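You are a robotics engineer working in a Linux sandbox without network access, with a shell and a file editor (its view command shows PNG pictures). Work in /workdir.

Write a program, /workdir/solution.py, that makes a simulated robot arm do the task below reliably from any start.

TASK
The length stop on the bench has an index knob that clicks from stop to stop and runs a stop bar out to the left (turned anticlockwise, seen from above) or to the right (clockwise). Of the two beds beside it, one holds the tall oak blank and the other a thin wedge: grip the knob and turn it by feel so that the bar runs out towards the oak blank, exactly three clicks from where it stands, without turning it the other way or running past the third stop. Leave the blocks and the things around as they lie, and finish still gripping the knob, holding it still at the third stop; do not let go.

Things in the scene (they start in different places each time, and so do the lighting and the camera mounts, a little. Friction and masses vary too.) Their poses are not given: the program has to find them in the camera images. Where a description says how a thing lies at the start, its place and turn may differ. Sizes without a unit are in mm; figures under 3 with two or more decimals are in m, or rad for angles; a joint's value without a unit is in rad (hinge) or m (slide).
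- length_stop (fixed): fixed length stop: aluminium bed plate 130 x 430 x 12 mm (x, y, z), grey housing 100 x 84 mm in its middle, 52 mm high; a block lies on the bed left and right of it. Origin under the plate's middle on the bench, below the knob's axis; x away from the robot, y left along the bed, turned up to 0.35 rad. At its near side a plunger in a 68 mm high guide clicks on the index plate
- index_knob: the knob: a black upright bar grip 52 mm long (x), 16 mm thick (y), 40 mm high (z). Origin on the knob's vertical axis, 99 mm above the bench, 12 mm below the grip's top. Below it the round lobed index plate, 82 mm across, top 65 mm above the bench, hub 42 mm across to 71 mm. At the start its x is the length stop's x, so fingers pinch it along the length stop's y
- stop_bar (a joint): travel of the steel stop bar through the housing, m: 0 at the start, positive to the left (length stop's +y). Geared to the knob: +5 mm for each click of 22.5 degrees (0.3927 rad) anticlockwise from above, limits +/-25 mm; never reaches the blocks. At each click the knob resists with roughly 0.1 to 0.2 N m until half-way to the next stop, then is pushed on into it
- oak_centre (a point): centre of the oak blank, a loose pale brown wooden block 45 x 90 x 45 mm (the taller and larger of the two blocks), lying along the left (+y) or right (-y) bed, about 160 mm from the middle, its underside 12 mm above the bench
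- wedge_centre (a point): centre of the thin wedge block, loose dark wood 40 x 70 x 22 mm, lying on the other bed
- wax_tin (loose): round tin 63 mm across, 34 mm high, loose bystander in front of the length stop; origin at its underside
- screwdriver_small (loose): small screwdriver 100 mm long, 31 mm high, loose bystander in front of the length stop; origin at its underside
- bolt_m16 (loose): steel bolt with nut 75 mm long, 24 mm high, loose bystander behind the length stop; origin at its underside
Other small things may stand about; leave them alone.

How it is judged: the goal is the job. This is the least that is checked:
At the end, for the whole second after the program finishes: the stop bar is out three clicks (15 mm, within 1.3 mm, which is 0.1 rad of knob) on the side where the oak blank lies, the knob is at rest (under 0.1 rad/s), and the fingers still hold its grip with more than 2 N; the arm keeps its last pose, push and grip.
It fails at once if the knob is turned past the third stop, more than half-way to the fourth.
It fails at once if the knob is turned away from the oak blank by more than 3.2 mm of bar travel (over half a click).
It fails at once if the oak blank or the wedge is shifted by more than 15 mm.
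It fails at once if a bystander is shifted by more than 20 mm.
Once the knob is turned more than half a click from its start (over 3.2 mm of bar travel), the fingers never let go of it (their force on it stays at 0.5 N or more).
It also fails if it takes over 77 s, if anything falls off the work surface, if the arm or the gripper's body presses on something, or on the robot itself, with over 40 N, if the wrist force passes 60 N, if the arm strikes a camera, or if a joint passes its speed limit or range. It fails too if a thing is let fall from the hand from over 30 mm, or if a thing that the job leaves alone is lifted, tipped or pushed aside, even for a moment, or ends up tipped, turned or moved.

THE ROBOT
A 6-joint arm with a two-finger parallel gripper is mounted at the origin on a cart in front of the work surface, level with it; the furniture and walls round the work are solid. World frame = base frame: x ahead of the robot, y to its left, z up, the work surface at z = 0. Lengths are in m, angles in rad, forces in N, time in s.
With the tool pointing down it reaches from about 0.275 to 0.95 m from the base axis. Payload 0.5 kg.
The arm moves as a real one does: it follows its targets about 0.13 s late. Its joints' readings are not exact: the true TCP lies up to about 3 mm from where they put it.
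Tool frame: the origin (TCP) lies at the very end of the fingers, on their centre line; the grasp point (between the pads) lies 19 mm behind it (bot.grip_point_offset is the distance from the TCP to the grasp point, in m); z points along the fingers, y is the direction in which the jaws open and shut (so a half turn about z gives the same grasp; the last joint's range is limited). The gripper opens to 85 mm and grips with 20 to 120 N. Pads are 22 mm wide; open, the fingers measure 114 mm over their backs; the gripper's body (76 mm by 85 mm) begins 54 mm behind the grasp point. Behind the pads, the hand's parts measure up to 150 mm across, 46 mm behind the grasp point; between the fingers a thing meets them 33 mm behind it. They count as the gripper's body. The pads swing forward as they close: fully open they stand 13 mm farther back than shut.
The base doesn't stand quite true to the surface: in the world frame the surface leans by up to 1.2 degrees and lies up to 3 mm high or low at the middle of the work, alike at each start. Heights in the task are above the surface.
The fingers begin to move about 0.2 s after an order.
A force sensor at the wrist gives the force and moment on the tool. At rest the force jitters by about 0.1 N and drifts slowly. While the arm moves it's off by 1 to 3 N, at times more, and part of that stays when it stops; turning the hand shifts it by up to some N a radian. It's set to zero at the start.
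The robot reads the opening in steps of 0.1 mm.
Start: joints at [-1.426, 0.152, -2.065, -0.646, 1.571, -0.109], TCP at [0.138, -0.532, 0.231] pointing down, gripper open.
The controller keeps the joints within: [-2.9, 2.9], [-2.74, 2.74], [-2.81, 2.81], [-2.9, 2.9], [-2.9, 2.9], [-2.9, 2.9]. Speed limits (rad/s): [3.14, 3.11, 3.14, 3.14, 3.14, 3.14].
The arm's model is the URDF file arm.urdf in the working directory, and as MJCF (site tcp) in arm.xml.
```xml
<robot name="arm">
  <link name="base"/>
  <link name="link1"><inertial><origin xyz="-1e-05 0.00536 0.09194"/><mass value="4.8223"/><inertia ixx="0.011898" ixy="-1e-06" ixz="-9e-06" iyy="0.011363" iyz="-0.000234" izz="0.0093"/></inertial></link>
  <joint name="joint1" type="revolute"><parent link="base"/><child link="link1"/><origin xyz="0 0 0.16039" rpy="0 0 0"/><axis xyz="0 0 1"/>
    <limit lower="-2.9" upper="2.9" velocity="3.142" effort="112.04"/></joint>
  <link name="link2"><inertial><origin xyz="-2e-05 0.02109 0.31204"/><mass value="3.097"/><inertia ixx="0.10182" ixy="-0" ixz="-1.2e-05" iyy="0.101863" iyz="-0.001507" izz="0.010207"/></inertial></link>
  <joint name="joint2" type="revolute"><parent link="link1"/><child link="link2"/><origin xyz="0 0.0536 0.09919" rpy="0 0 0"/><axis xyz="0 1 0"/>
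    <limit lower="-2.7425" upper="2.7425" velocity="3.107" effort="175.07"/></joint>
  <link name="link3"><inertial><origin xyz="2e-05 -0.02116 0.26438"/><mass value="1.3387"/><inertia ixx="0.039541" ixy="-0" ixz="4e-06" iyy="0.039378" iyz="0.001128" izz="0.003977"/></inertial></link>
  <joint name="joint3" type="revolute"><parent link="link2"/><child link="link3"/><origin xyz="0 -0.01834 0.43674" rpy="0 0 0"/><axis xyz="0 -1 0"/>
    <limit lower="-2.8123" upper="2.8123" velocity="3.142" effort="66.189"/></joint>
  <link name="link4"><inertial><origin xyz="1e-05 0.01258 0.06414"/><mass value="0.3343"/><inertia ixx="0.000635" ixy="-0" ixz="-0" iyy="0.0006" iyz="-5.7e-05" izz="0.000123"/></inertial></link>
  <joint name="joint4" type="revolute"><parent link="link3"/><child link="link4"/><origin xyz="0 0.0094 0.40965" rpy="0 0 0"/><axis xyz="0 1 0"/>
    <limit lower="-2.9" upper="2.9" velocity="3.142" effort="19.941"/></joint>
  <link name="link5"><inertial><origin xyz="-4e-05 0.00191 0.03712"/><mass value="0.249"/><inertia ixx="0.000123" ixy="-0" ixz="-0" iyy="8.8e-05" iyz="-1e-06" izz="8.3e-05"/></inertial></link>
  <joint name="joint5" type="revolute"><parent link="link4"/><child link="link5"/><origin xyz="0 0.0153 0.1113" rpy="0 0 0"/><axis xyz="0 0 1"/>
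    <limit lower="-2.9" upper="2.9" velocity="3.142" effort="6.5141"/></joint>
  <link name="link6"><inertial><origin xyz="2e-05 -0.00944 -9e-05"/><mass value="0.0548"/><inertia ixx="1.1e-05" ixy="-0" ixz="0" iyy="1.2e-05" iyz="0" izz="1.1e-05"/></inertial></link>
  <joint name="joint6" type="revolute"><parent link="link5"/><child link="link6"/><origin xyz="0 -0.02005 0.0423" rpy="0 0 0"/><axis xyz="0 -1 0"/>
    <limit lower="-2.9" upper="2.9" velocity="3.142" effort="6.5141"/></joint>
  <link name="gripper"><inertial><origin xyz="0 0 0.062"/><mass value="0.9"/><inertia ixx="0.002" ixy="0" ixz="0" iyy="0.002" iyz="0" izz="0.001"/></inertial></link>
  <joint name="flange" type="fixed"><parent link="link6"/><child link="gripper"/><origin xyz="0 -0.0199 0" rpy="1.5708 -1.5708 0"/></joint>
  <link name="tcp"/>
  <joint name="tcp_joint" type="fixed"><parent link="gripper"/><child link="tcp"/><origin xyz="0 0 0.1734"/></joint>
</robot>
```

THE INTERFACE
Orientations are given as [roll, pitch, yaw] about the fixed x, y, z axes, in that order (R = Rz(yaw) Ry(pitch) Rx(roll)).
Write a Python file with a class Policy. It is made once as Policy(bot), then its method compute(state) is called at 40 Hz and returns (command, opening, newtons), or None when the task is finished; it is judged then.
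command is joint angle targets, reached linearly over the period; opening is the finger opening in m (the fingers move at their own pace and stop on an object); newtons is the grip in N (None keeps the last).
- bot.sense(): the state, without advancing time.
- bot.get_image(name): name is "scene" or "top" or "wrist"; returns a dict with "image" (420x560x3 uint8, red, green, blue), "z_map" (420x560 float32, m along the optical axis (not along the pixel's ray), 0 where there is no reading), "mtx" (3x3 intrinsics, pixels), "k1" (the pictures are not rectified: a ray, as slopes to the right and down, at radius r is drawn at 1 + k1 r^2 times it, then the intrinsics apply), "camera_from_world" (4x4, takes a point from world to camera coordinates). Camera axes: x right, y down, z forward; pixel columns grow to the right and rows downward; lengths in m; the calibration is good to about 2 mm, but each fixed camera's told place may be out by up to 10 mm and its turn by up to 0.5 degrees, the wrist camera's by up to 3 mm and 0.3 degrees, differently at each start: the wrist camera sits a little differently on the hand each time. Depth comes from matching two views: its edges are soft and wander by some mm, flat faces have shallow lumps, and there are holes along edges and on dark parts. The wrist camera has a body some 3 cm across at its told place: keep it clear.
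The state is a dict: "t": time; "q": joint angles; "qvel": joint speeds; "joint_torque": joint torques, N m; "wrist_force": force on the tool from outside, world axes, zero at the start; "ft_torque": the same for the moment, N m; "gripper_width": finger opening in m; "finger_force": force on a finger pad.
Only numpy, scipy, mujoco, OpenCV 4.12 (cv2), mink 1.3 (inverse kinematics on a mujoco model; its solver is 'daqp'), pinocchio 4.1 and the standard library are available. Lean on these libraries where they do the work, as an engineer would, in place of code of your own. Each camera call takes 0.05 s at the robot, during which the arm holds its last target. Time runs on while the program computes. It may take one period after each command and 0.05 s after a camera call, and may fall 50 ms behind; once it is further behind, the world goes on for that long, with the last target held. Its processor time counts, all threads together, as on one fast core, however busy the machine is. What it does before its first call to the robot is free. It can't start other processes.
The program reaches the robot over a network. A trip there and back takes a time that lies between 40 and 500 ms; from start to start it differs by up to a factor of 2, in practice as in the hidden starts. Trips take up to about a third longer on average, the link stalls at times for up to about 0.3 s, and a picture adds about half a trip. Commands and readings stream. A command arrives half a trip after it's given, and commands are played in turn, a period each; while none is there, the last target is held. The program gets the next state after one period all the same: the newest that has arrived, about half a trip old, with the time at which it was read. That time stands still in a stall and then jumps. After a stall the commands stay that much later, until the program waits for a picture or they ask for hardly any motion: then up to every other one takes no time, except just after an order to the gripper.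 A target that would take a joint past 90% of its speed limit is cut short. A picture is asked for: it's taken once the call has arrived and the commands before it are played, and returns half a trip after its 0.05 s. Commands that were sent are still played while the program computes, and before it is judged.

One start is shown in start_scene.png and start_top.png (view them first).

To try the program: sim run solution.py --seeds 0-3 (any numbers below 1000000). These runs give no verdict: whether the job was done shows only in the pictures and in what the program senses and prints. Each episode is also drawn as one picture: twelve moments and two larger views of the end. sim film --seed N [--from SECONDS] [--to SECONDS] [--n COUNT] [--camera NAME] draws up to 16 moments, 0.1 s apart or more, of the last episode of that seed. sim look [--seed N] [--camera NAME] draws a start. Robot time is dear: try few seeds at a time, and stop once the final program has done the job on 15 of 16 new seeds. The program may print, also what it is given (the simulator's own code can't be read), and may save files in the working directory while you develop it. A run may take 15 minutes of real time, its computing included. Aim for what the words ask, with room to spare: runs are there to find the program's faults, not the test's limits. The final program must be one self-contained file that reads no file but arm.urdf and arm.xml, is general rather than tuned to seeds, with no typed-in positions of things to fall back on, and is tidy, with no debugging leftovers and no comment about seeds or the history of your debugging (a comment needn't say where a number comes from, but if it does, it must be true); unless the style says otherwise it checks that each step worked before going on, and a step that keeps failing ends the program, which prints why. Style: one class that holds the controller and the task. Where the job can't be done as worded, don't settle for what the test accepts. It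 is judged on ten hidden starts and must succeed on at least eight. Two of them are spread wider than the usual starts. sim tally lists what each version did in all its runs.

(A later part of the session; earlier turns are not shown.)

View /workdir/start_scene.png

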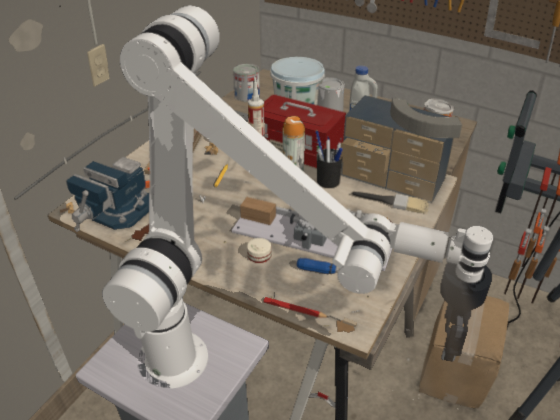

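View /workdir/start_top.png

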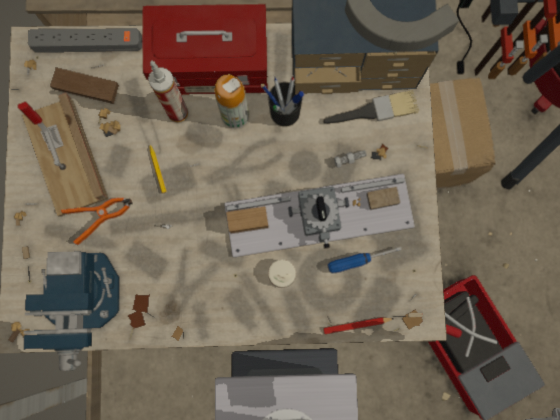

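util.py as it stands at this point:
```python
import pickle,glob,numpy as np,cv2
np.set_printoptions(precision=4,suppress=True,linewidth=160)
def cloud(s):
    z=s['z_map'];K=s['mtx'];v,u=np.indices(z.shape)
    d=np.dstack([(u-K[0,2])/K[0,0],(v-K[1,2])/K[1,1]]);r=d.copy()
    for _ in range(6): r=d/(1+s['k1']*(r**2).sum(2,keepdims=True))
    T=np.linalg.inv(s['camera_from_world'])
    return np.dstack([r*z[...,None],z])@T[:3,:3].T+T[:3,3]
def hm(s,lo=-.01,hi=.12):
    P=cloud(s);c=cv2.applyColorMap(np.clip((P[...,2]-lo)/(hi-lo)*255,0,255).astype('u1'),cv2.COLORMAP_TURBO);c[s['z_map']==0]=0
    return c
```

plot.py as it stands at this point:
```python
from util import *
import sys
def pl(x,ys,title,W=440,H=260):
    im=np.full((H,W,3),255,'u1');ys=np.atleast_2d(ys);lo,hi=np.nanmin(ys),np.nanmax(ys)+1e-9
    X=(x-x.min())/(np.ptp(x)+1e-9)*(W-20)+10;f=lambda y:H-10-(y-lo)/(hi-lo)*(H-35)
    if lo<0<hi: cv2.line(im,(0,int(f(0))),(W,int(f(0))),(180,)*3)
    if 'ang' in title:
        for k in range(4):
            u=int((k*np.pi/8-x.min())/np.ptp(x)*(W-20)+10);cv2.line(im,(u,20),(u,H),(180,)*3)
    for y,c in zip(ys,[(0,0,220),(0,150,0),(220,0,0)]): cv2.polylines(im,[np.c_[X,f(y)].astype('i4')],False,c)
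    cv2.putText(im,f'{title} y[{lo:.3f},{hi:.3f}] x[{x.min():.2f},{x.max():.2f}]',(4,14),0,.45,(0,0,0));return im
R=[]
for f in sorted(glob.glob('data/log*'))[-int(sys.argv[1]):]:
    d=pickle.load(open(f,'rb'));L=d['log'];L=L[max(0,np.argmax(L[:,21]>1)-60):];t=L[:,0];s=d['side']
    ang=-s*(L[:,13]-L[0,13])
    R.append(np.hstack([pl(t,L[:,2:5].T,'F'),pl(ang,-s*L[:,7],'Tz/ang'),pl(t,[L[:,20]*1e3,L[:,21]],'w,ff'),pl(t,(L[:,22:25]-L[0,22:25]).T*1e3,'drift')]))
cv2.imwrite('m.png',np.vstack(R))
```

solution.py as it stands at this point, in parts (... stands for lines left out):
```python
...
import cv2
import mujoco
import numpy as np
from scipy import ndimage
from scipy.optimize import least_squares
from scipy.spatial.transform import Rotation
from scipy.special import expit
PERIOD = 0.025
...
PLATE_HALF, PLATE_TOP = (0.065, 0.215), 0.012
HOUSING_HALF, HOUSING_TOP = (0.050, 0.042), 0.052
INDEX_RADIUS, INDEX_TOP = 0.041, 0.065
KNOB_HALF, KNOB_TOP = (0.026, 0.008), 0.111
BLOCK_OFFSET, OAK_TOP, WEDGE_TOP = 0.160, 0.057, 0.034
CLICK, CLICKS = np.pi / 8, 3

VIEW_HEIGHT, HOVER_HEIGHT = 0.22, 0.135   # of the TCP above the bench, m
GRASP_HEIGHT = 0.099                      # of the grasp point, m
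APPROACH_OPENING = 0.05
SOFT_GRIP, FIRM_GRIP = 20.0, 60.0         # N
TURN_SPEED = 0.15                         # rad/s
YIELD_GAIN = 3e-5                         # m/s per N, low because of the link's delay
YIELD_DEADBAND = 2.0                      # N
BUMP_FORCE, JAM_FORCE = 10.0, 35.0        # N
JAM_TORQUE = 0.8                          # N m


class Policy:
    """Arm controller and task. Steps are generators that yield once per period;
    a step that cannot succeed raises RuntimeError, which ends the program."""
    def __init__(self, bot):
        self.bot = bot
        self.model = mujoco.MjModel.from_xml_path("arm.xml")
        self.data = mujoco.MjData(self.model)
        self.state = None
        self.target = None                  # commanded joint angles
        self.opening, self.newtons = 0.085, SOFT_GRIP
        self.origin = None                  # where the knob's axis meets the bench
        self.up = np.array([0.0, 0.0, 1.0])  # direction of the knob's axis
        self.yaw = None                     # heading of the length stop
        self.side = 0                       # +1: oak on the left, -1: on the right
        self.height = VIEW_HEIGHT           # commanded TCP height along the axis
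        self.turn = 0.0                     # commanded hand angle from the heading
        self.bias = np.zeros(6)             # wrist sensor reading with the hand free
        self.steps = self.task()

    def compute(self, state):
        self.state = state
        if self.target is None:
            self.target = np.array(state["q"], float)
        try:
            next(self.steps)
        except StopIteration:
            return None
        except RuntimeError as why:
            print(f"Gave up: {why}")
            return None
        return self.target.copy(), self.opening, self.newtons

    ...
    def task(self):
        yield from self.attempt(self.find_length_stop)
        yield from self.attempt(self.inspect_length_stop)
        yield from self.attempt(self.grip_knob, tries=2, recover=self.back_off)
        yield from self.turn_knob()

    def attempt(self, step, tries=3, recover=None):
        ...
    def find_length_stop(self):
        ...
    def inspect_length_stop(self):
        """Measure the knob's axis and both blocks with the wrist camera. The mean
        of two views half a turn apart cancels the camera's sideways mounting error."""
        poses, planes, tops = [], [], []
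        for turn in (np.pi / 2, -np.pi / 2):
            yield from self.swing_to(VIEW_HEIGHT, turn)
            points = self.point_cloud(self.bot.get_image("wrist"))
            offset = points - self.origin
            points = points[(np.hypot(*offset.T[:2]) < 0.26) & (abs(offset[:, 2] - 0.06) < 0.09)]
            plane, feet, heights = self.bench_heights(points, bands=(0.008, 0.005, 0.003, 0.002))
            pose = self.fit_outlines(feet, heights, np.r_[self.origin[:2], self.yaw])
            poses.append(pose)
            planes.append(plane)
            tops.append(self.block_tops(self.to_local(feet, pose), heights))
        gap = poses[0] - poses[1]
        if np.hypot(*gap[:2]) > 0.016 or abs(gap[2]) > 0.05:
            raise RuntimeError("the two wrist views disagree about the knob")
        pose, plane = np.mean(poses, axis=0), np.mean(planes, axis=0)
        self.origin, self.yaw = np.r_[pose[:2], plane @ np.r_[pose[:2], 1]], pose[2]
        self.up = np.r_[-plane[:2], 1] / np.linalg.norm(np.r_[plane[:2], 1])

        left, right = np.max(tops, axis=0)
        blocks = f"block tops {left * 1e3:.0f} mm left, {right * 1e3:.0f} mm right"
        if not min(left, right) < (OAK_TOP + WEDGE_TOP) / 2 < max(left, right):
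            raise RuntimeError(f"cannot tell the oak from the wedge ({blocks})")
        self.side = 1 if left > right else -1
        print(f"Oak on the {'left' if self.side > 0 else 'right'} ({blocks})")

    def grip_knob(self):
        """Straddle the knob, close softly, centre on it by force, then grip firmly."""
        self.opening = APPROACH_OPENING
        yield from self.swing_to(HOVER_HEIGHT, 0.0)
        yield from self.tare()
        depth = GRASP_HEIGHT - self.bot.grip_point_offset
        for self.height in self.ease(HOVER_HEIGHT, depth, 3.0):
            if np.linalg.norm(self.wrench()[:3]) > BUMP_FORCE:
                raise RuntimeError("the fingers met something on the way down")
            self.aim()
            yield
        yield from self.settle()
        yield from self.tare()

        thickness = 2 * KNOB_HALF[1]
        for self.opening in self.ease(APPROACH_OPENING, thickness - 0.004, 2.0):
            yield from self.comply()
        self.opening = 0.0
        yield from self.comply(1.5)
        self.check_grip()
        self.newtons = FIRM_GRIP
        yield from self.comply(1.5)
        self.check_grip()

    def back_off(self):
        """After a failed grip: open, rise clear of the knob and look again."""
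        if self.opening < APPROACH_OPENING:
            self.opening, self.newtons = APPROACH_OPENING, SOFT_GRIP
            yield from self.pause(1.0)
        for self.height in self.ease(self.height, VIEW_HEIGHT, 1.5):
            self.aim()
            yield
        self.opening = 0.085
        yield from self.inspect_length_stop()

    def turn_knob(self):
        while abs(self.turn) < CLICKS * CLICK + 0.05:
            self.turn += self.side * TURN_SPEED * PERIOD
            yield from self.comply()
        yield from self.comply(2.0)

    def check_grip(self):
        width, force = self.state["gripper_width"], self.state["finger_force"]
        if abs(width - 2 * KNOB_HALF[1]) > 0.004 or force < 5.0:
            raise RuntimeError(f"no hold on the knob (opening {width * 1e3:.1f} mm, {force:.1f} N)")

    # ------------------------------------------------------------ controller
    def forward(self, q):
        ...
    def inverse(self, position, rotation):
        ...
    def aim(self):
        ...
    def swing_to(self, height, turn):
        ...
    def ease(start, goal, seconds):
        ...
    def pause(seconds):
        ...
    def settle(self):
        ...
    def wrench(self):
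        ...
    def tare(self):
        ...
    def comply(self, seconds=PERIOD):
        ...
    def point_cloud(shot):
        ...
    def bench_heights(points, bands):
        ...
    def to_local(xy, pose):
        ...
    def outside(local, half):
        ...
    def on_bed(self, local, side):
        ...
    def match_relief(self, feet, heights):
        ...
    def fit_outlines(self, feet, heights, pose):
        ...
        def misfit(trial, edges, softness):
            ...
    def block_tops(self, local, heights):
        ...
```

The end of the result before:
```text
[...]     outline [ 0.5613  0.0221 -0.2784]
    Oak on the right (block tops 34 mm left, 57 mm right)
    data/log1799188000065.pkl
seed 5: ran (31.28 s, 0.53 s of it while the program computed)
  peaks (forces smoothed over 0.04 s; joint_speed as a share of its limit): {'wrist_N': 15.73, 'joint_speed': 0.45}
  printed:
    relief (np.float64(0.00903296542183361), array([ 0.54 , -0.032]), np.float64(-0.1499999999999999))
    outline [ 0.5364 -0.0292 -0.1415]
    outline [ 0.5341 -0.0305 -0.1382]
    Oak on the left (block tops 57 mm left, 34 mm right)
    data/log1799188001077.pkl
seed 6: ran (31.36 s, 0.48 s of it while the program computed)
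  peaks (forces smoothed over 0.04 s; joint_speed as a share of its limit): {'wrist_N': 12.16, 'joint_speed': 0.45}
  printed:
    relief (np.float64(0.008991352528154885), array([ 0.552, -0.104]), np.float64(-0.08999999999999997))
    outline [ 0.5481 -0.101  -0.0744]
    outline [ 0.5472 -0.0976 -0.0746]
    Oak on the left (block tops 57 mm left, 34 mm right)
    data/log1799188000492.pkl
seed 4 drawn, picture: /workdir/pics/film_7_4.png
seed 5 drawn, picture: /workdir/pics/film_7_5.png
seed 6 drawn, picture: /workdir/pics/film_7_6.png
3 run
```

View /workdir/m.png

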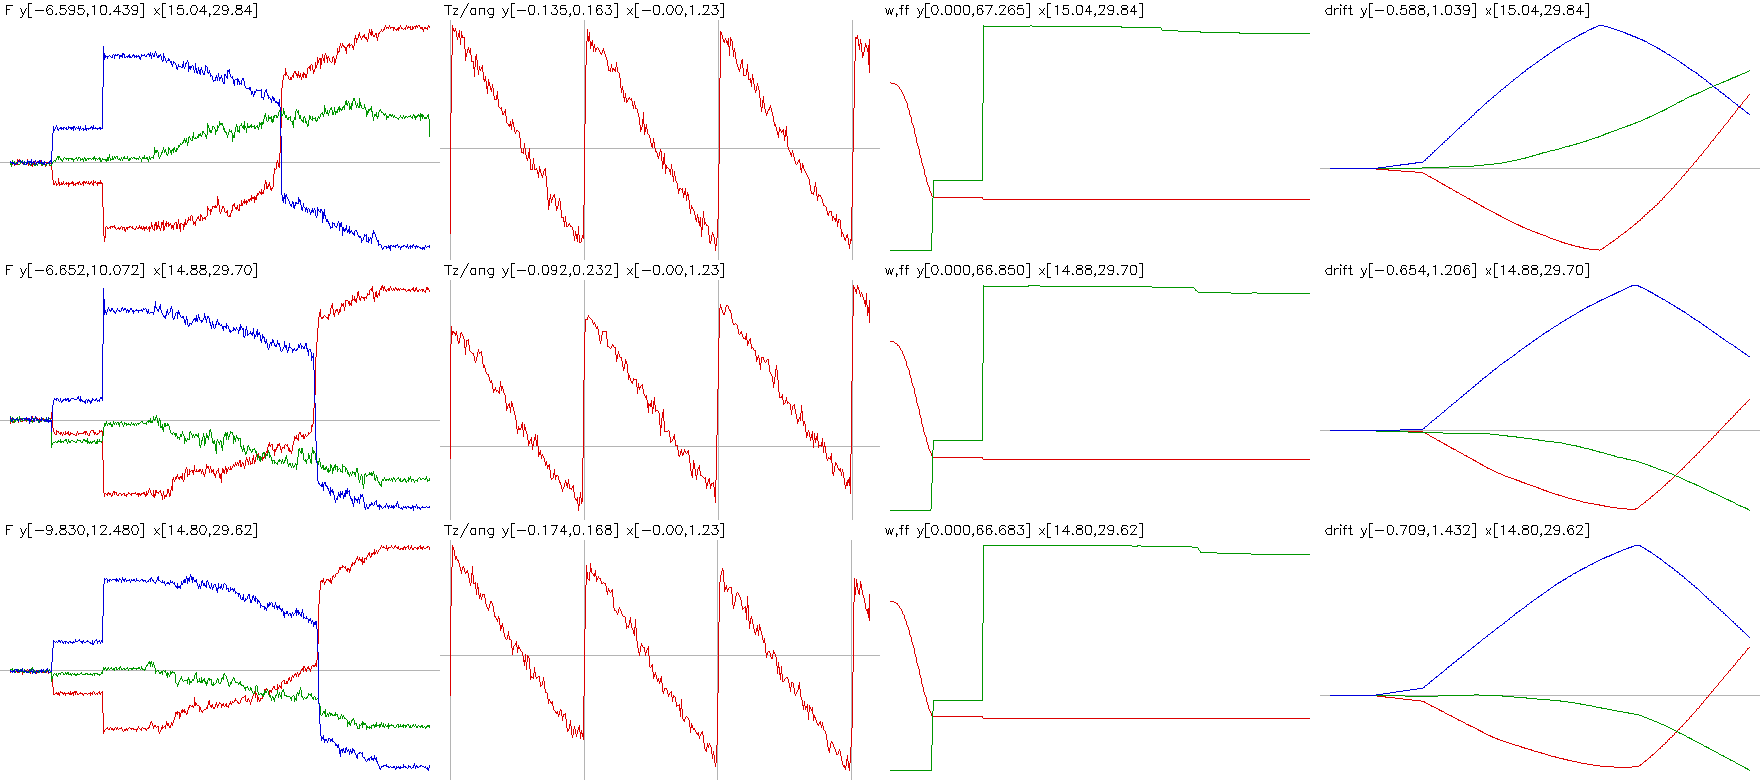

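```bash
cd /workdir; python -c "
from util import *
np.set_printoptions(precision=2,linewidth=200)
for f in sorted(glob.glob('data/log*'))[:2]:
  L=pickle.load(open(f,'rb'))['log'];i0=np.argmax(L[:,21]>1)-20
  j=i0+150+np.argmax(abs(np.diff(L[i0+150:,4])))
  for i in sorted([*range(i0,len(L),30),*range(j-4,j+5),*range(len(L)-3,len(L))]): print(round(L[i,0],2),L[i,2:8],(L[i,8:13]-L[i0,8:13])*1e3,(L[i,14:20]-L[i,8:14])*1e3,round(L[i,21],1),L[i,20])
  print()
"
```

View /workdir/pics/film_7_5.png

```text
16.04 [-0.03 -0.02  0.03  0.02 -0.01  0.01] [0. 0. 0. 0. 0.] [-0.15 -0.   -0.01 -0.01 -0.04  0.09] 0.0 0.030694
16.79 [-1.72  0.47  2.57  0.1   0.27 -0.08] [ 0.04 -0.03  0.03 -0.04  0.03] [-0.19  0.01 -0.05  0.04 -0.07  0.06] 20.8 0.015794
17.54 [-1.62  0.19  2.64  0.08  0.26 -0.08] [ 0.   -0.03 -0.01 -0.1   0.03] [-0.14 -0.06 -0.04  0.14 -0.07  0.04] 20.8 0.015794
18.29 [-1.62  0.37  2.61  0.07  0.27 -0.08] [-0.03 -0.1  -0.02 -0.03  0.01] [-0.11 -0.05 -0.06  0.11 -0.05  0.03] 20.8 0.015794
19.04 [-4.89  0.36  8.26  0.09  0.86 -0.08] [ 0.02 -0.11 -0.09 -0.36 -0.  ] [-0.16 -0.49 -0.19  0.67 -0.04  0.02] 66.9 0.015198
19.79 [-4.89  0.37  8.2   0.08  0.87 -0.08] [-0.01 -0.09 -0.09 -0.36  0.02] [-0.13 -0.95 -0.41  0.93 -0.06 26.3 ] 66.9 0.015198
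20.54 [-4.84  0.62  7.63  0.15  0.8   0.11] [ 0.01 -0.09 -0.06 -0.37 -0.17] [-0.14 -1.41 -0.63  1.19  0.13 52.31] 66.9 0.015198
21.29 [-4.54  1.34  7.74  0.27  0.69  0.02] [ 0.02 -0.11 -0.05 -0.38 -0.02] [-0.12 -1.8  -0.84  1.42 -0.02 51.88] 66.8 0.015198
22.04 [-3.54  2.86  6.75  0.43  0.6  -0.08] [ 0.06 -0.07 -0.03 -0.37  0.06] [-0.11 -2.23 -1.02  1.62 -0.09 51.58] 66.8 0.015198
22.79 [-3.98  2.51  6.82  0.34  0.57  0.14] [ 0.06 -0.12 -0.05 -0.4   0.07] [-0.04 -2.51 -1.14  1.85 -0.11 52.51] 66.7 0.015198
23.54 [-2.83  2.89  5.29  0.46  0.35  0.05] [ 0.06 -0.14  0.01 -0.4   0.13] [ 0.03 -2.79 -1.31  2.03 -0.17 52.13] 66.6 0.015198
24.29 [-1.94  3.08  5.01  0.58  0.18 -0.02] [ 0.07 -0.08  0.04 -0.45  0.18] [ 0.1  -3.09 -1.42  2.25 -0.21 51.45] 66.5 0.015198
24.47 [ 0.2   3.43  4.59  0.59 -0.08 -0.05] [ 0.09 -0.05 -0.02 -0.57  0.25] [ 0.1  -3.16 -1.36  2.41 -0.29 50.69] 66.5 0.015198
24.49 [-0.1   3.64  4.39  0.59 -0.09 -0.05] [ 0.06 -0.09 -0.09 -0.54  0.23] [ 0.13 -3.13 -1.28  2.38 -0.26 50.68] 66.5 0.015198
24.52 [-0.28  3.8   4.33  0.58 -0.09 -0.07] [ 0.08 -0.12 -0.05 -0.55  0.2 ] [ 0.11 -3.1  -1.32  2.39 -0.23 50.56] 66.5 0.015198
24.54 [-0.33  3.87  4.81  0.6  -0.13 -0.05] [ 0.12 -0.03 -0.07 -0.6   0.22] [ 0.08 -3.19 -1.31  2.45 -0.26 50.47] 66.5 0.015198
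24.57 [ 1.75  4.12  3.68  0.6  -0.42 -0.07] [ 0.12 -0.11 -0.09 -0.63  0.23] [ 0.08 -3.11 -1.28  2.49 -0.27 50.44] 66.5 0.015198
24.59 [ 3.55  3.72  0.45  0.59 -0.76 -0.06] [ 0.09 -0.16 -0.19 -0.58  0.27] [ 0.11 -3.07 -1.18  2.44 -0.31 50.37] 66.2 0.015198
24.62 [ 5.1   3.53 -2.07  0.57 -1.05 -0.06] [ 0.09 -0.23 -0.23 -0.54  0.25] [ 0.12 -2.99 -1.13  2.4  -0.29 50.33] 65.8 0.015198
24.64 [ 6.16  3.61 -2.76  0.56 -1.23 -0.09] [ 0.07 -0.29 -0.2  -0.61  0.23] [ 0.14 -2.92 -1.15  2.47 -0.26 50.35] 65.6 0.015198
24.67 [ 6.28  3.82 -3.02  0.58 -1.21 -0.08] [ 0.06 -0.27 -0.27 -0.57  0.26] [ 0.15 -2.93 -1.07  2.44 -0.29 50.3 ] 65.6 0.015198
25.04 [ 6.65  3.08 -3.29  0.63 -1.27 -0.13] [ 0.08 -0.27 -0.23 -0.58  0.29] [ 0.19 -2.8  -0.96  2.46 -0.32 50.16] 65.6 0.015198
25.79 [ 7.2   3.45 -3.69  0.53 -1.41  0.09] [ 0.07 -0.27 -0.17 -0.63  0.27] [ 0.32 -2.5  -0.71  2.52 -0.3  51.12] 65.2 0.015198
26.54 [ 8.07  3.87 -4.86  0.61 -1.63  0.  ] [ 0.12 -0.28 -0.17 -0.62  0.3 ] [ 0.4  -2.12 -0.34  2.52 -0.32 50.73] 65.0 0.015198
27.29 [ 9.33  4.48 -5.33  0.64 -1.82 -0.08] [ 0.03 -0.31 -0.2  -0.67  0.38] [ 0.65 -1.65  0.12  2.56 -0.4  50.33] 64.9 0.015198
28.04 [ 9.65  3.63 -6.29  0.49 -1.91  0.13] [ 0.07 -0.27 -0.17 -0.7   0.4 ] [ 0.77 -1.19  0.57  2.56 -0.42 17.58] 64.8 0.015198
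28.79 [10.41  3.52 -6.42  0.5  -1.94  0.1 ] [ 0.06 -0.27 -0.13 -0.65  0.34] [ 0.92 -0.64  1.03  2.47 -0.36  0.84] 64.8 0.015198
29.54 [10.24  3.68 -6.5   0.5  -1.95  0.11] [ 0.02 -0.28 -0.16 -0.66  0.31] [ 1.1  -0.08  1.57  2.44 -0.32  0.87] 64.8 0.015198
29.79 [10.41  3.67 -6.32  0.51 -1.95  0.11] [ 0.01 -0.25 -0.1  -0.67  0.37] [ 1.16  0.06  1.67  2.44 -0.39  0.79] 64.8 0.015198
29.82 [10.35  3.09 -6.29  0.45 -1.95  0.12] [ 0.06 -0.23 -0.14 -0.65  0.32] [ 1.11  0.06  1.73  2.42 -0.34  0.86] 64.8 0.015198
29.84 [10.28  1.97 -6.42  0.3  -1.97  0.13] [ 0.15 -0.22 -0.12 -0.68  0.25] [ 1.02  0.05  1.71  2.45 -0.27  0.79] 64.8 0.015198

15.88 [-0.12 -0.12  0.04 -0.   -0.01  0.01] [0. 0. 0. 0. 0.] [-0.33  0.05  0.03  0.01  0.02  0.1 ] 0.0 0.030396
16.62 [-0.93 -1.56  1.38 -0.21  0.18 -0.04] [-0.02  0.01  0.05 -0.26 -1.48] [-0.31  0.04 -0.02  0.28  1.5   0.07] 20.6 0.015645
17.38 [-0.96 -1.52  1.78 -0.19  0.17 -0.04] [-0.05  0.06  0.09 -0.31 -1.47] [-0.3  -0.03 -0.07  0.34  1.49  0.06] 20.6 0.015645
18.12 [-0.89 -1.48  1.49 -0.17  0.19 -0.03] [-0.08  0.04  0.05 -0.3  -1.46] [-0.28 -0.02 -0.04  0.33  1.48  0.  ] 20.6 0.015645
18.88 [-5.44 -0.44  8.18  0.03  1.   -0.04] [-0.01 -0.08  0.03 -0.48 -1.43] [-0.4  -0.37 -0.23  0.77  1.45  0.01] 66.5 0.015048999999999998
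19.62 [-5.38 -0.2   8.28  0.04  0.99 -0.04] [-0.   -0.03  0.04 -0.45 -1.46] [ -0.47  -0.9   -0.47   0.99   1.48 -22.57] 66.5 0.015048999999999998
20.38 [-5.61 -0.23  7.59 -0.02  0.95 -0.13] [-0.03 -0.07 -0.02 -0.5  -1.48] [ -0.49  -1.33  -0.63   1.3    1.5  -47.85] 66.5 0.015048999999999998
21.12 [-3.68 -1.37  7.46 -0.11  0.68 -0.03] [-0.02 -0.1   0.06 -0.59 -1.67] [ -0.57  -1.73  -0.87   1.64   1.68 -47.48] 66.5 0.015048999999999998
21.88 [-3.45 -1.38  7.72 -0.16  0.63  0.04] [-0.05 -0.07  0.02 -0.52 -1.81] [ -0.61  -2.14  -0.97   1.82   1.83 -47.09] 66.5 0.015048999999999998
22.62 [-3.67 -1.19  6.61 -0.06  0.58 -0.18] [-0.04 -0.04  0.03 -0.63 -1.78] [ -0.7   -2.54  -1.11   2.16   1.79 -48.05] 66.4 0.015048999999999998
23.38 [-3.22 -2.16  6.59 -0.21  0.45 -0.1 ] [ 0.02  0.02  0.05 -0.58 -1.87] [ -0.83  -2.93  -1.23   2.34   1.89 -47.68] 66.4 0.015048999999999998
24.12 [-1.78 -3.2   5.99 -0.32  0.32 -0.01] [-0.01 -0.08  0.   -0.62 -1.96] [ -0.9   -3.1   -1.25   2.59   1.98 -47.26] 66.3 0.015048999999999998
24.88 [-1.75 -3.49  5.3  -0.4   0.23  0.06] [-0.05 -0.04  0.09 -0.58 -2.13] [ -0.96  -3.38  -1.37   2.74   2.14 -46.93] 66.2 0.015048999999999998
25.52 [-0.38 -2.8   4.49 -0.17  0.08 -0.15] [-0.11 -0.    0.03 -0.69 -1.94] [ -0.97  -3.59  -1.32   3.03   1.96 -47.16] 66.1 0.015048999999999998
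25.55 [-0.45 -1.98  4.79 -0.08  0.07 -0.15] [-0.15 -0.02  0.02 -0.66 -1.8 ] [ -0.93  -3.58  -1.31   3.     1.82 -47.01] 66.1 0.015048999999999998
25.58 [-0.04 -2.31  4.81 -0.13 -0.04 -0.16] [-0.18 -0.03 -0.02 -0.69 -1.65] [ -0.9   -3.57  -1.27   3.04   1.67 -46.93] 66.2 0.015048999999999998
25.6 [ 0.52 -2.45  4.95 -0.14 -0.16 -0.15] [-0.22 -0.09 -0.01 -0.72 -1.46] [ -0.86  -3.52  -1.28   3.07   1.47 -46.86] 66.2 0.015048999999999998
25.62 [ 1.37 -2.28  2.54 -0.2  -0.36 -0.15] [-0.32 -0.11 -0.08 -0.74 -1.29] [ -0.77  -3.5   -1.2    3.1    1.31 -46.83] 65.8 0.015048999999999998
25.62 [ 1.37 -2.28  2.54 -0.2  -0.36 -0.15] [-0.32 -0.11 -0.08 -0.74 -1.29] [ -0.77  -3.5   -1.2    3.1    1.31 -46.83] 65.8 0.015048999999999998
25.65 [ 2.48 -2.55  0.06 -0.23 -0.53 -0.16] [-0.4  -0.14 -0.04 -0.64 -1.2 ] [ -0.69  -3.47  -1.24   3.     1.21 -46.77] 65.5 0.015048999999999998
25.68 [ 4.16 -2.92 -1.03 -0.3  -0.79 -0.14] [-0.44 -0.22 -0.13 -0.74 -0.95] [ -0.65  -3.38  -1.15   3.1    0.96 -46.7 ] 65.3 0.015048999999999998
25.7 [ 5.3  -2.89 -2.01 -0.36 -1.05 -0.14] [-0.49 -0.31 -0.16 -0.76 -0.76] [ -0.6   -3.29  -1.11   3.12   0.77 -46.65] 65.1 0.015048999999999998
25.72 [ 6.32 -3.13 -4.22 -0.39 -1.21 -0.14] [-0.54 -0.29 -0.2  -0.7  -0.64] [ -0.55  -3.3   -1.06   3.06   0.66 -46.61] 64.9 0.015048999999999998
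26.38 [ 8.04 -3.28 -6.07 -0.46 -1.55 -0.06] [-0.71 -0.33 -0.14 -0.55 -0.38] [ -0.41  -2.89  -0.79   2.87   0.39 -46.24] 64.5 0.015048999999999998
27.12 [ 9.47 -3.87 -6.08 -0.52 -1.67  0.02] [-0.77 -0.35 -0.18 -0.56 -0.36] [ -0.39  -2.39  -0.31   2.84   0.38 -45.87] 64.5 0.015048999999999998
27.88 [ 9.45 -4.61 -6.42 -0.5  -1.75 -0.21] [-0.77 -0.32 -0.16 -0.63 -0.21] [ -0.44  -1.89   0.14   2.85   0.22 -16.87] 64.5 0.015048999999999998
28.62 [ 9.63 -4.47 -6.45 -0.52 -1.78 -0.19] [-0.8  -0.38 -0.18 -0.66 -0.2 ] [-0.46 -1.28  0.66  2.82  0.21 -0.11] 64.4 0.015048999999999998
29.38 [ 9.67 -4.38 -6.52 -0.49 -1.79 -0.2 ] [-0.77 -0.36 -0.12 -0.6  -0.22] [-0.54 -0.74  1.09  2.71  0.23 -0.15] 64.4 0.015048999999999998
29.65 [ 9.79 -4.42 -6.43 -0.5  -1.78 -0.19] [-0.72 -0.33 -0.16 -0.63 -0.23] [-0.6  -0.56  1.32  2.71  0.25 -0.15] 64.4 0.015048999999999998
29.68 [ 9.68 -4.48 -6.44 -0.53 -1.78 -0.18] [-0.71 -0.32 -0.16 -0.62 -0.21] [-0.61 -0.56  1.34  2.7   0.22 -0.16] 64.4 0.015048999999999998
29.7 [ 9.57 -4.33 -6.4  -0.51 -1.78 -0.18] [-0.74 -0.37 -0.12 -0.66 -0.24] [-0.59 -0.51  1.3   2.75  0.25 -0.18] 64.4 0.015048999999999998
```

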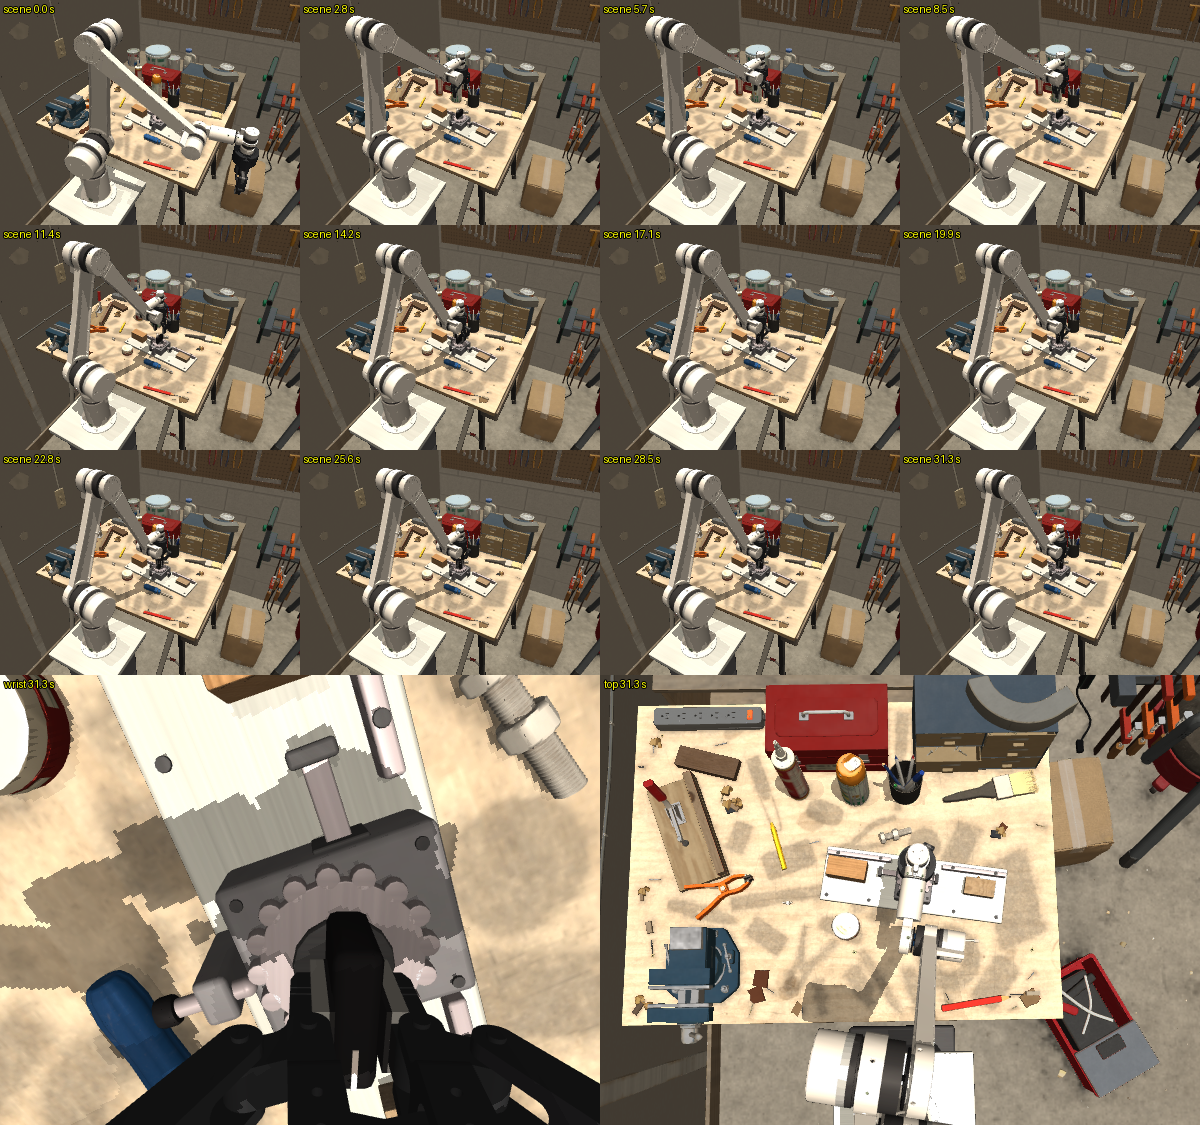

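```bash
cd /workdir; python - <<'E'
s=open('solution.py').read()
def cut(a,b,new):
    global s
    i=s.index(a);j=s.index(b,i);s=s[:i]+new+s[j:]
cut('APPROACH_OPENING = 0.05','BUMP_FORCE, JAM','''FULL_OPENING, APPROACH_OPENING = 0.085, 0.05
GRIP_FORCE = 35.0                         # N
TURN_SPEED, CREEP_SPEED = 0.25, 0.015     # rad/s, between stops and into one
CLICK_RISE = 0.09                         # N m, rise in resistance that marks a stop
CLICK_WINDOW = 0.08                       # rad, searched either side of a stop's due angle
YIELD_GAIN = 3e-5                         # m/s per N, low because of the link's delay
YIELD_DEADBAND = 15.0                     # N; chasing less makes the joints stick and slip
''')
s=s.replace("self.opening, self.newtons = 0.085, SOFT_GRIP","self.opening = FULL_OPENING")
s=s.replace("self.opening, self.newtons = APPROACH_OPENING, SOFT_GRIP","self.opening = APPROACH_OPENING")
s=s.replace("self.opening, self.newtons\n","self.opening, GRIP_FORCE\n").replace("self.opening = 0.085","self.opening = FULL_OPENING")
s=s.replace("Straddle the knob, close softly, centre on it by force, then grip firmly.","Lower the fingers either side of the knob and close them gently on it.")
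s=s.replace("        yield from self.turn_knob()\n",'''        stop = 0.0
        for click in range(1, CLICKS + 1):
            stop = yield from self.turn_to_stop(stop + CLICK)
            print(f"Click {click} felt at {np.degrees(stop):.1f} degrees")
        yield from self.hold_at(stop)
''')
cut("        thickness = 2 *","    def back_off",'''        for self.opening in self.ease(APPROACH_OPENING, 2 * KNOB_HALF[1] - 0.004, 2.0):
            yield from self.comply()
        self.opening = 0.0
        yield from self.comply(2.0)
        self.check_grip()

''')
cut("    def turn_knob","    def check_grip",'''    def turn_to_stop(self, due):
        """Turn towards the oak, slowing to a creep near the angle at which the next
        stop is due. There the knob's pull changes sharply to resistance; returns
        the angle at which that was felt."""
        angles, resistances = [], []
        while (remaining := due - self.side * self.turn) > -CLICK_WINDOW:
            self.turn += self.side * np.clip(2.0 * remaining, CREEP_SPEED, TURN_SPEED) * PERIOD
            yield from self.comply()
            self.check_grip()
            angle = self.angle_turned()
            if angle > due - 2 * CLICK_WINDOW:
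                angles.append(angle)
                resistances.append(-self.side * self.wrench()[3:] @ self.up)
            if len(angles) >= 5 and angle > due - CLICK_WINDOW:
                smooth = np.convolve(resistances, np.ones(5) / 5, "valid")
                if smooth[-1] - smooth.min() > CLICK_RISE:
                    return np.mean(angles[-5:])
        raise RuntimeError(f"felt no click near {np.degrees(due):.1f} degrees")

    def hold_at(self, stop):
        """Seat the knob in the last stop felt and confirm that it is held still there."""
        for self.turn in self.ease(self.turn, self.side * stop, 0.6):
            yield from self.comply()
        yield from self.pause(2.0)
        yield from self.settle()
        self.check_grip()
        angle = self.angle_turned()
        if abs(angle - CLICKS * CLICK) > CLICK_WINDOW:
            raise RuntimeError(f"{np.degrees(angle):.1f} degrees is not {CLICKS} clicks")
        print(f"Done: holding the knob at {np.degrees(angle):.1f} degrees")

    def angle_turned(self):
        """Measured turn of the hand from the length stop's heading towards the oak."""
        x_axis = self.forward(self.state["q"])[1].as_matrix()[:, 0]
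        return self.side * (np.arctan2(x_axis[1], x_axis[0]) - self.yaw)

''')
open('solution.py','w').write(s)
E
cat solution.py wrap.py > dev.py; sim run dev.py --seeds 7-10; python plot.py 4
python -c "
from util import *
for f in sorted(glob.glob('data/log*'))[-4:]:
  d=pickle.load(open(f,'rb'));L=d['log'];i=np.argmax(L[:,21]>1);a=-d['side']*(L[i:,13]-L[i-10,13])
  print('min/max/end',a.min(),a.max()-3*np.pi/8,a[-1]-3*np.pi/8,'Tz sd end/free',L[-40:,7].std(),L[i-60:i-20,7].std(),'qv',abs(L[-40:,26]).max(),'ff',L[i+20:,21].min())
"
```

View /workdir/m.png

```text
seed 7: ran (33.63 s, 0.75 s of it while the program computed)
  peaks (forces smoothed over 0.04 s; joint_speed as a share of its limit): {'wrist_N': 7.42, 'joint_speed': 0.45}
  printed:
    relief (np.float64(0.009340568668936273), array([0.54, 0.  ]), np.float64(-0.17999999999999994))
    outline [ 0.5326 -0.0031 -0.1768]
    outline [ 0.5344  0.0013 -0.1755]
    Oak on the right (block tops 34 mm left, 57 mm right)
    Click 1 felt at 22.6 degrees
    Click 2 felt at 45.1 degrees
    Click 3 felt at 67.6 degrees
    Done: holding the knob at 67.8 degrees
    data/log1799188231097.pkl
seed 8: ran (33.04 s, 0.65 s of it while the program computed)
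  peaks (forces smoothed over 0.04 s; joint_speed as a share of its limit): {'wrist_N': 7.95, 'joint_speed': 0.46}
  printed:
    relief (np.float64(0.009364567260863368), array([0.488, 0.1  ]), np.float64(0.18000000000000005))
    outline [0.4814 0.1045 0.2137]
    outline [0.4816 0.108  0.2137]
    Oak on the left (block tops 57 mm left, 34 mm right)
    Click 1 felt at 22.5 degrees
    Click 2 felt at 45.0 degrees
    Click 3 felt at 67.5 degrees
    Done: holding the knob at 67.6 degrees
    data/log1799188229662.pkl
seed 9: ran (33.57 s, 0.78 s of it while the program computed)
  peaks (forces smoothed over 0.04 s; joint_speed as a share of its limit): {'wrist_N': 12.54, 'joint_speed': 0.45}
  printed:
    relief (np.float64(0.008892020118702415), array([ 0.54 , -0.036]), np.float64(0.20999999999999996))
    outline [ 0.5268 -0.0432  0.2056]
    outline [ 0.5237 -0.0428  0.2047]
    Oak on the left (block tops 57 mm left, 34 mm right)
    Click 1 felt at 22.5 degrees
    Click 2 felt at 45.0 degrees
    Click 3 felt at 67.5 degrees
    Done: holding the knob at 67.7 degrees
    data/log1799188228015.pkl
seed 10: ran (32.74 s, 0.63 s of it while the program computed)
  peaks (forces smoothed over 0.04 s; joint_speed as a share of its limit): {'wrist_N': 8.05, 'joint_speed': 0.45}
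  printed:
    relief (np.float64(0.009211732917672997), array([ 0.592, -0.124]), np.float64(-0.26999999999999996))
    outline [ 0.5868 -0.1263 -0.2318]
    outline [ 0.5929 -0.1223 -0.232 ]
    Oak on the right (block tops 34 mm left, 57 mm right)
    Click 1 felt at 22.5 degrees
    Click 2 felt at 45.0 degrees
    Click 3 felt at 67.5 degrees
    Done: holding the knob at 67.7 degrees
    data/log1799188230912.pkl
seed 7 drawn, picture: /workdir/pics/film_11_7.png
seed 8 drawn, picture: /workdir/pics/film_11_8.png
seed 9 drawn, picture: /workdir/pics/film_11_9.png
seed 10 drawn, picture: /workdir/pics/film_11_10.png
4 run
min/max/end -4.3199226686108094e-05 0.004786904781816315 0.0030554471808672545 Tz sd end/free 0.009100206486297831 0.00858849058481713 qv 0.0018481398579958937 ff 33.984251618385315
min/max/end -5.84893790283314e-05 0.004500651007417478 0.0025434881857706593 Tz sd end/free 0.006124383560588667 0.007866325287506325 qv 0.0017738605990624608 ff 34.04175639152527
min/max/end -0.00010241972088753659 0.004650384807526331 0.00281927053441966 Tz sd end/free 0.007068116759171826 0.009097176998515016 qv 0.0011448093510033391 ff 34.51010763645172
min/max/end -3.0209603493647208e-05 0.0070177210482653685 0.004964646108447379 Tz sd end/free 0.008719626964545174 0.008102257995154915 qv 0.0015078283916371432 ff 34.21400964260101
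```

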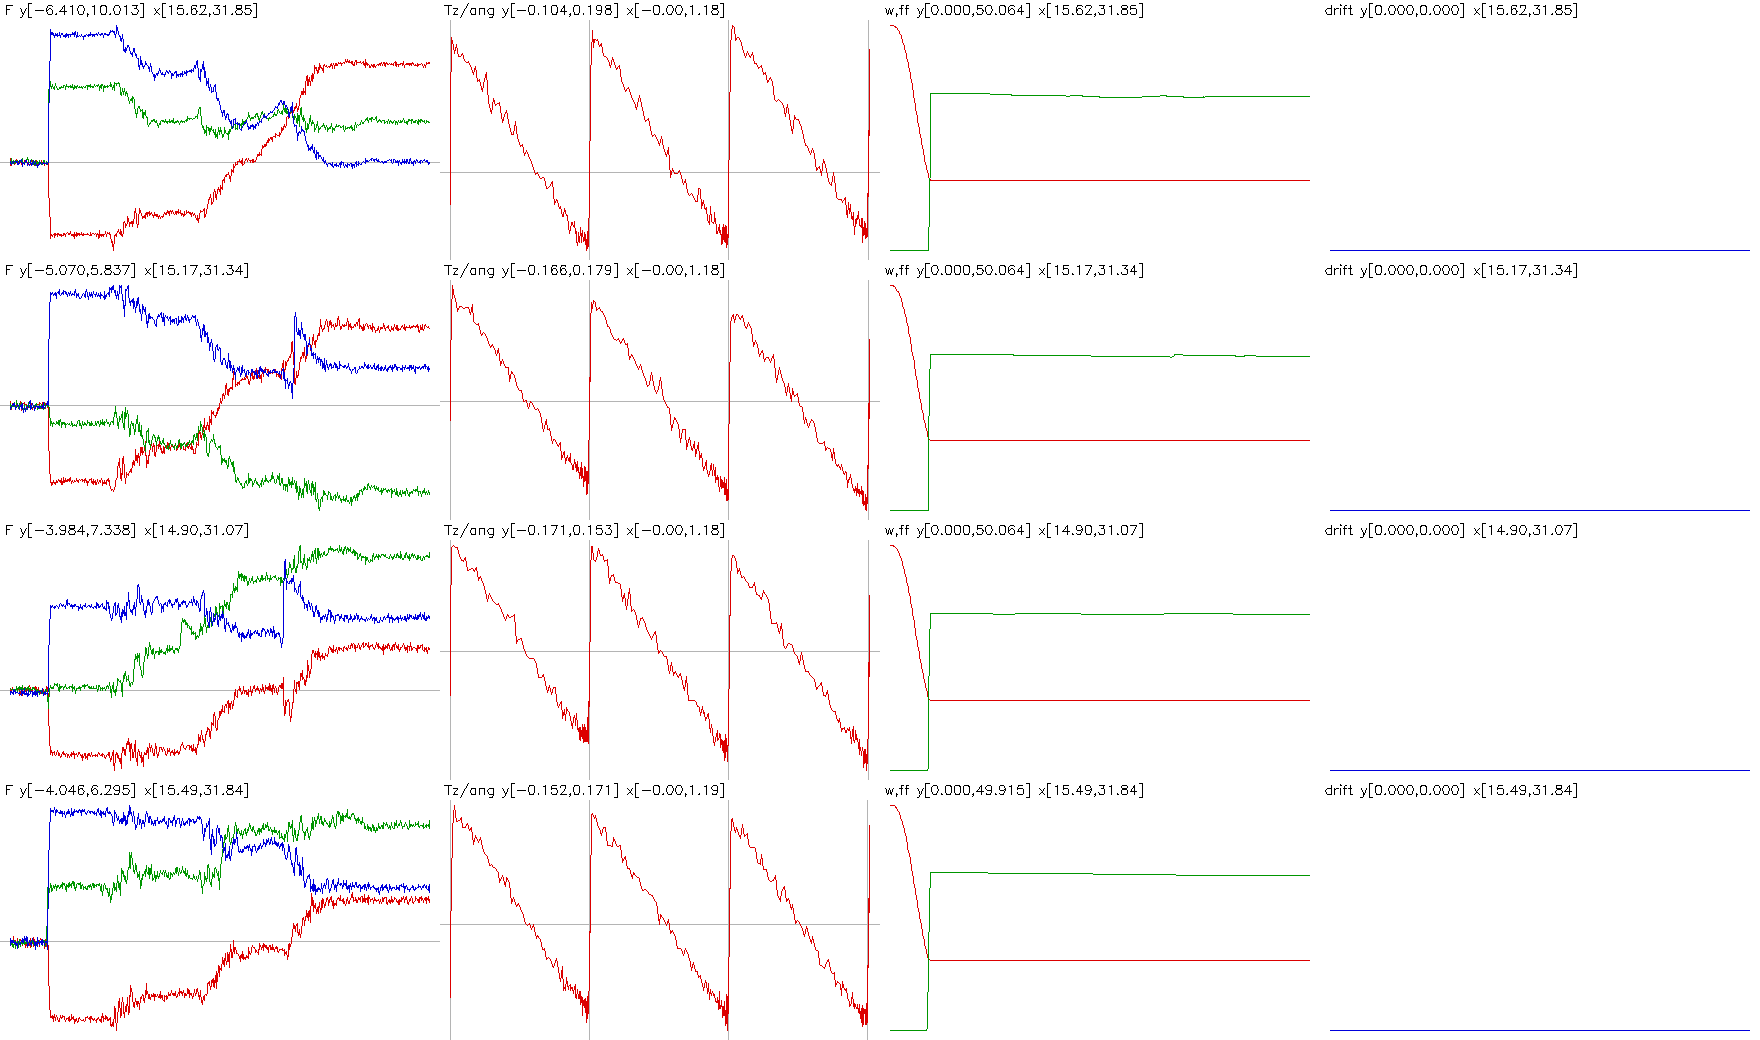

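```bash
cd /workdir; cat > t2.py <<'E'
from util import *
import solution as S
from scipy.spatial.transform import Rotation as R
class B:
    def get_image(s,n): return s.shot
for f in sorted(glob.glob('data/log*')):
    d=pickle.load(open(f,'rb'));b=B();p=S.Policy(b);o=d['origin'];out=[]
    for want in(-.6,.6):
        T=np.eye(4);T[:3,:3]=R.from_euler('z',want-d['yaw']).as_matrix();T[:3,3]=o-T[:3,:3]@o+[.1*np.sign(want),.15*np.sign(want),0]
        b.shot=dict(d['shots'][0]);b.shot['camera_from_world']=b.shot['camera_from_world']@np.linalg.inv(T)
        list(p.find_length_stop());out.append(np.r_[(p.origin-(T@np.r_[o,1])[:3])[:2],p.yaw-want])
    P=p.point_cloud(d['shots'][0]);tall=P[(P[:,2]>.13)&(P[:,0]>.3)&(abs(P[:,1])<.3)]
    n=[int(((Q[:,2]>.097)&(Q[:,2]<.13)&(np.linalg.norm(Q[:,:2]-o[:2],axis=1)<.04)).sum()) for Q in map(p.point_cloud,d['shots'][1:])]
    P=P[(P[:,0]>.2)&(np.hypot(*P.T[:2])<1)&(P[:,2]>-.04)];pl,ft,h=p.bench_heights(P,(.02,.01,.006,.005))
    h[p.outside(p.to_local(ft,np.r_[o[:2],d['yaw']]),S.PLATE_HALF)<.04]=0
    print(*out,'knob pts',n,'tall x>',tall[:,0].min().round(3),'false match',round(p.match_relief(ft,h)[0],4))
E
python t2.py
cat solution.py wrap.py > fault.py; cat >> fault.py <<'E'
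_B2=Policy
class Policy(_B2):
    n=0
    def inspect_length_stop(s):
        if s.n==0:
            for a in (2.5,-2.5):
                yield from s.swing_to(VIEW_HEIGHT,0.0)
                g=s.target.copy();g[5]=a
                for s.target in s.ease(s.target,g,2.5): yield
        yield from super().inspect_length_stop()
        s.n+=1
        if s.n==1: s.origin=s.origin+[0,0,.04]
        else: s.origin=s.origin+[.002,.002,0]; s.yaw+=.03
E
sim run fault.py --seeds 11; python plot.py 1
```

View /workdir/m.png

```text
[-0.0053  0.0003 -0.03  ] [-0.0013 -0.0037 -0.03  ] knob pts [1745, 1757] tall x> 0.727 false match 0.0191
[ 0.0001 -0.006   0.    ] [ 0.0081 -0.002   0.    ] knob pts [1982, 1662] tall x> 0.733 false match 0.0198
[ 0.0043 -0.0034  0.    ] [0.0043 0.0046 0.    ] knob pts [2052, 1834] tall x> 0.74 false match 0.02
[ 0.0147 -0.007   0.    ] [0.0107 0.009  0.    ] knob pts [1616, 1770] tall x> 0.742 false match 0.0191
[-0.0015 -0.0082 -0.03  ] [ 0.0065 -0.0042 -0.03  ] knob pts [1905, 2009] tall x> 0.738 false match 0.0189
[ 0.0021  0.0023 -0.03  ] [ 0.0021  0.0023 -0.03  ] knob pts [1818, 1759] tall x> 0.733 false match 0.0189
[ 0.0065 -0.0011  0.    ] [0.0025 0.0029 0.    ] knob pts [1590, 1816] tall x> 0.74 false match 0.0191
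seed 11: ran (41.28 s, 0.73 s of it while the program computed)
  peaks (forces smoothed over 0.04 s; joint_speed as a share of its limit): {'wrist_N': 1.35, 'joint_speed': 0.64}
  printed:
    relief (np.float64(0.008962617946772077), array([0.552, 0.064]), np.float64(-0.32999999999999996))
    outline [ 0.5627  0.0602 -0.3173]
    outline [ 0.5614  0.0689 -0.3173]
    Oak on the left (block tops 57 mm left, 34 mm right)
    Trying again: no hold on the knob (opening 0.0 mm, 0.0 N)
    outline [ 0.592   0.05   -0.3024]
    outline [ 0.5936  0.0597 -0.3321]
    Gave up: cannot tell the oak from the wedge (block tops 45 mm left, 0 mm right)
    data/log1799188330450.pkl
seed 11 drawn, picture: /workdir/pics/film_12_11.png
1 run
/workdir/plot.py:4: RuntimeWarning: All-NaN slice encountered
  im=np.full((H,W,3),255,'u1');ys=np.atleast_2d(ys);lo,hi=np.nanmin(ys),np.nanmax(ys)+1e-9
/workdir/plot.py:10: RuntimeWarning: invalid value encountered in cast
  for y,c in zip(ys,[(0,0,220),(0,150,0),(220,0,0)]): cv2.polylines(im,[np.c_[X,f(y)].astype('i4')],False,c)
```

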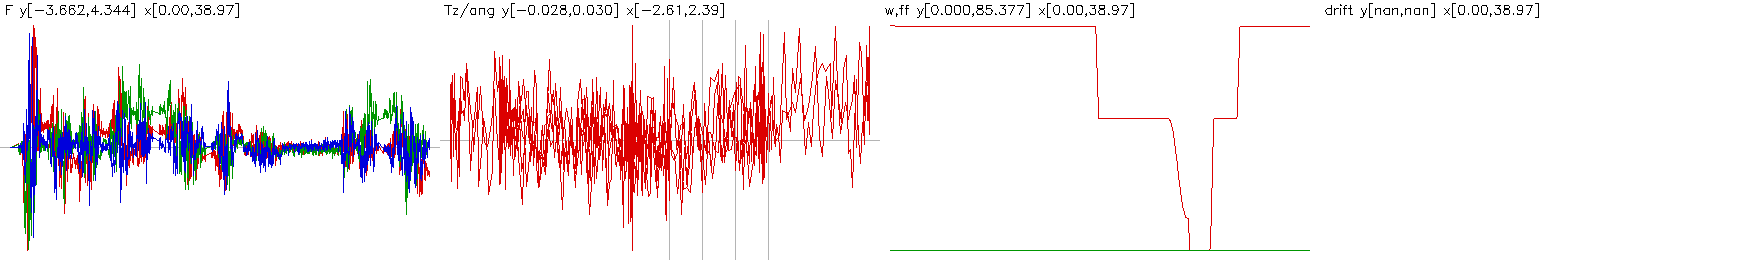

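```bash
cd /workdir; python - <<'E'
s=open('solution.py').read()
def rep(a,b):
    global s
    assert s.count(a)==1,a
    s=s.replace(a,b)
rep('''            offset = points - self.origin
            points = points[(np.hypot(*offset.T[:2]) < 0.26) & (abs(offset[:, 2] - 0.06) < 0.09)]
''','''            distance, z = np.linalg.norm(points[:, :2] - self.origin[:2], axis=1), points[:, 2]
            points = points[(distance < 0.26) & (z > -0.04) & (z < KNOB_TOP + 0.04)]
''')
blk='''        pose, plane = np.mean(poses, axis=0), np.mean(planes, axis=0)
        self.origin, self.yaw = np.r_[pose[:2], plane @ np.r_[pose[:2], 1]], pose[2]
        self.up = np.r_[-plane[:2], 1] / np.linalg.norm(np.r_[plane[:2], 1])
'''
rep(blk+"\n","")
rep("        self.side = 1 if left","\n"+blk+"        self.side = 1 if left")
rep("        yield from self.inspect_length_stop()\n","        yield from self.attempt(self.inspect_length_stop, tries=2)\n")
open('solution.py','w').write(s)
E
cat solution.py wrap.py > fault.py; cat >> fault.py <<'E'
_B2=Policy
class Policy(_B2):
    n=0
    def inspect_length_stop(s):
        yield from super().inspect_length_stop()
        s.n+=1
        if s.n==1: s.origin=s.origin+[0,0,.04]
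        else: s.origin=s.origin+[.002,.002,0]; s.yaw+=.03
E
sim run fault.py --seeds 11; python plot.py 1
```

View /workdir/m.png

```text
seed 11: ran (53.68 s, 0.71 s of it while the program computed)
  peaks (forces smoothed over 0.04 s; joint_speed as a share of its limit): {'wrist_N': 31.84, 'joint_speed': 0.47}
  printed:
    relief (np.float64(0.008962617946772077), array([0.552, 0.064]), np.float64(-0.32999999999999996))
    outline [ 0.5628  0.0603 -0.3184]
    outline [ 0.5615  0.0691 -0.3172]
    Oak on the left (block tops 57 mm left, 34 mm right)
    Trying again: no hold on the knob (opening 0.0 mm, 0.0 N)
    outline [ 0.5627  0.0598 -0.3154]
    outline [ 0.561   0.0688 -0.3164]
    Oak on the left (block tops 57 mm left, 34 mm right)
    Click 1 felt at 21.1 degrees
    Click 2 felt at 43.5 degrees
    Click 3 felt at 66.0 degrees
    Done: holding the knob at 65.9 degrees
    data/log1799188501458.pkl
seed 11 drawn, picture: /workdir/pics/film_13_11.png
1 run
```

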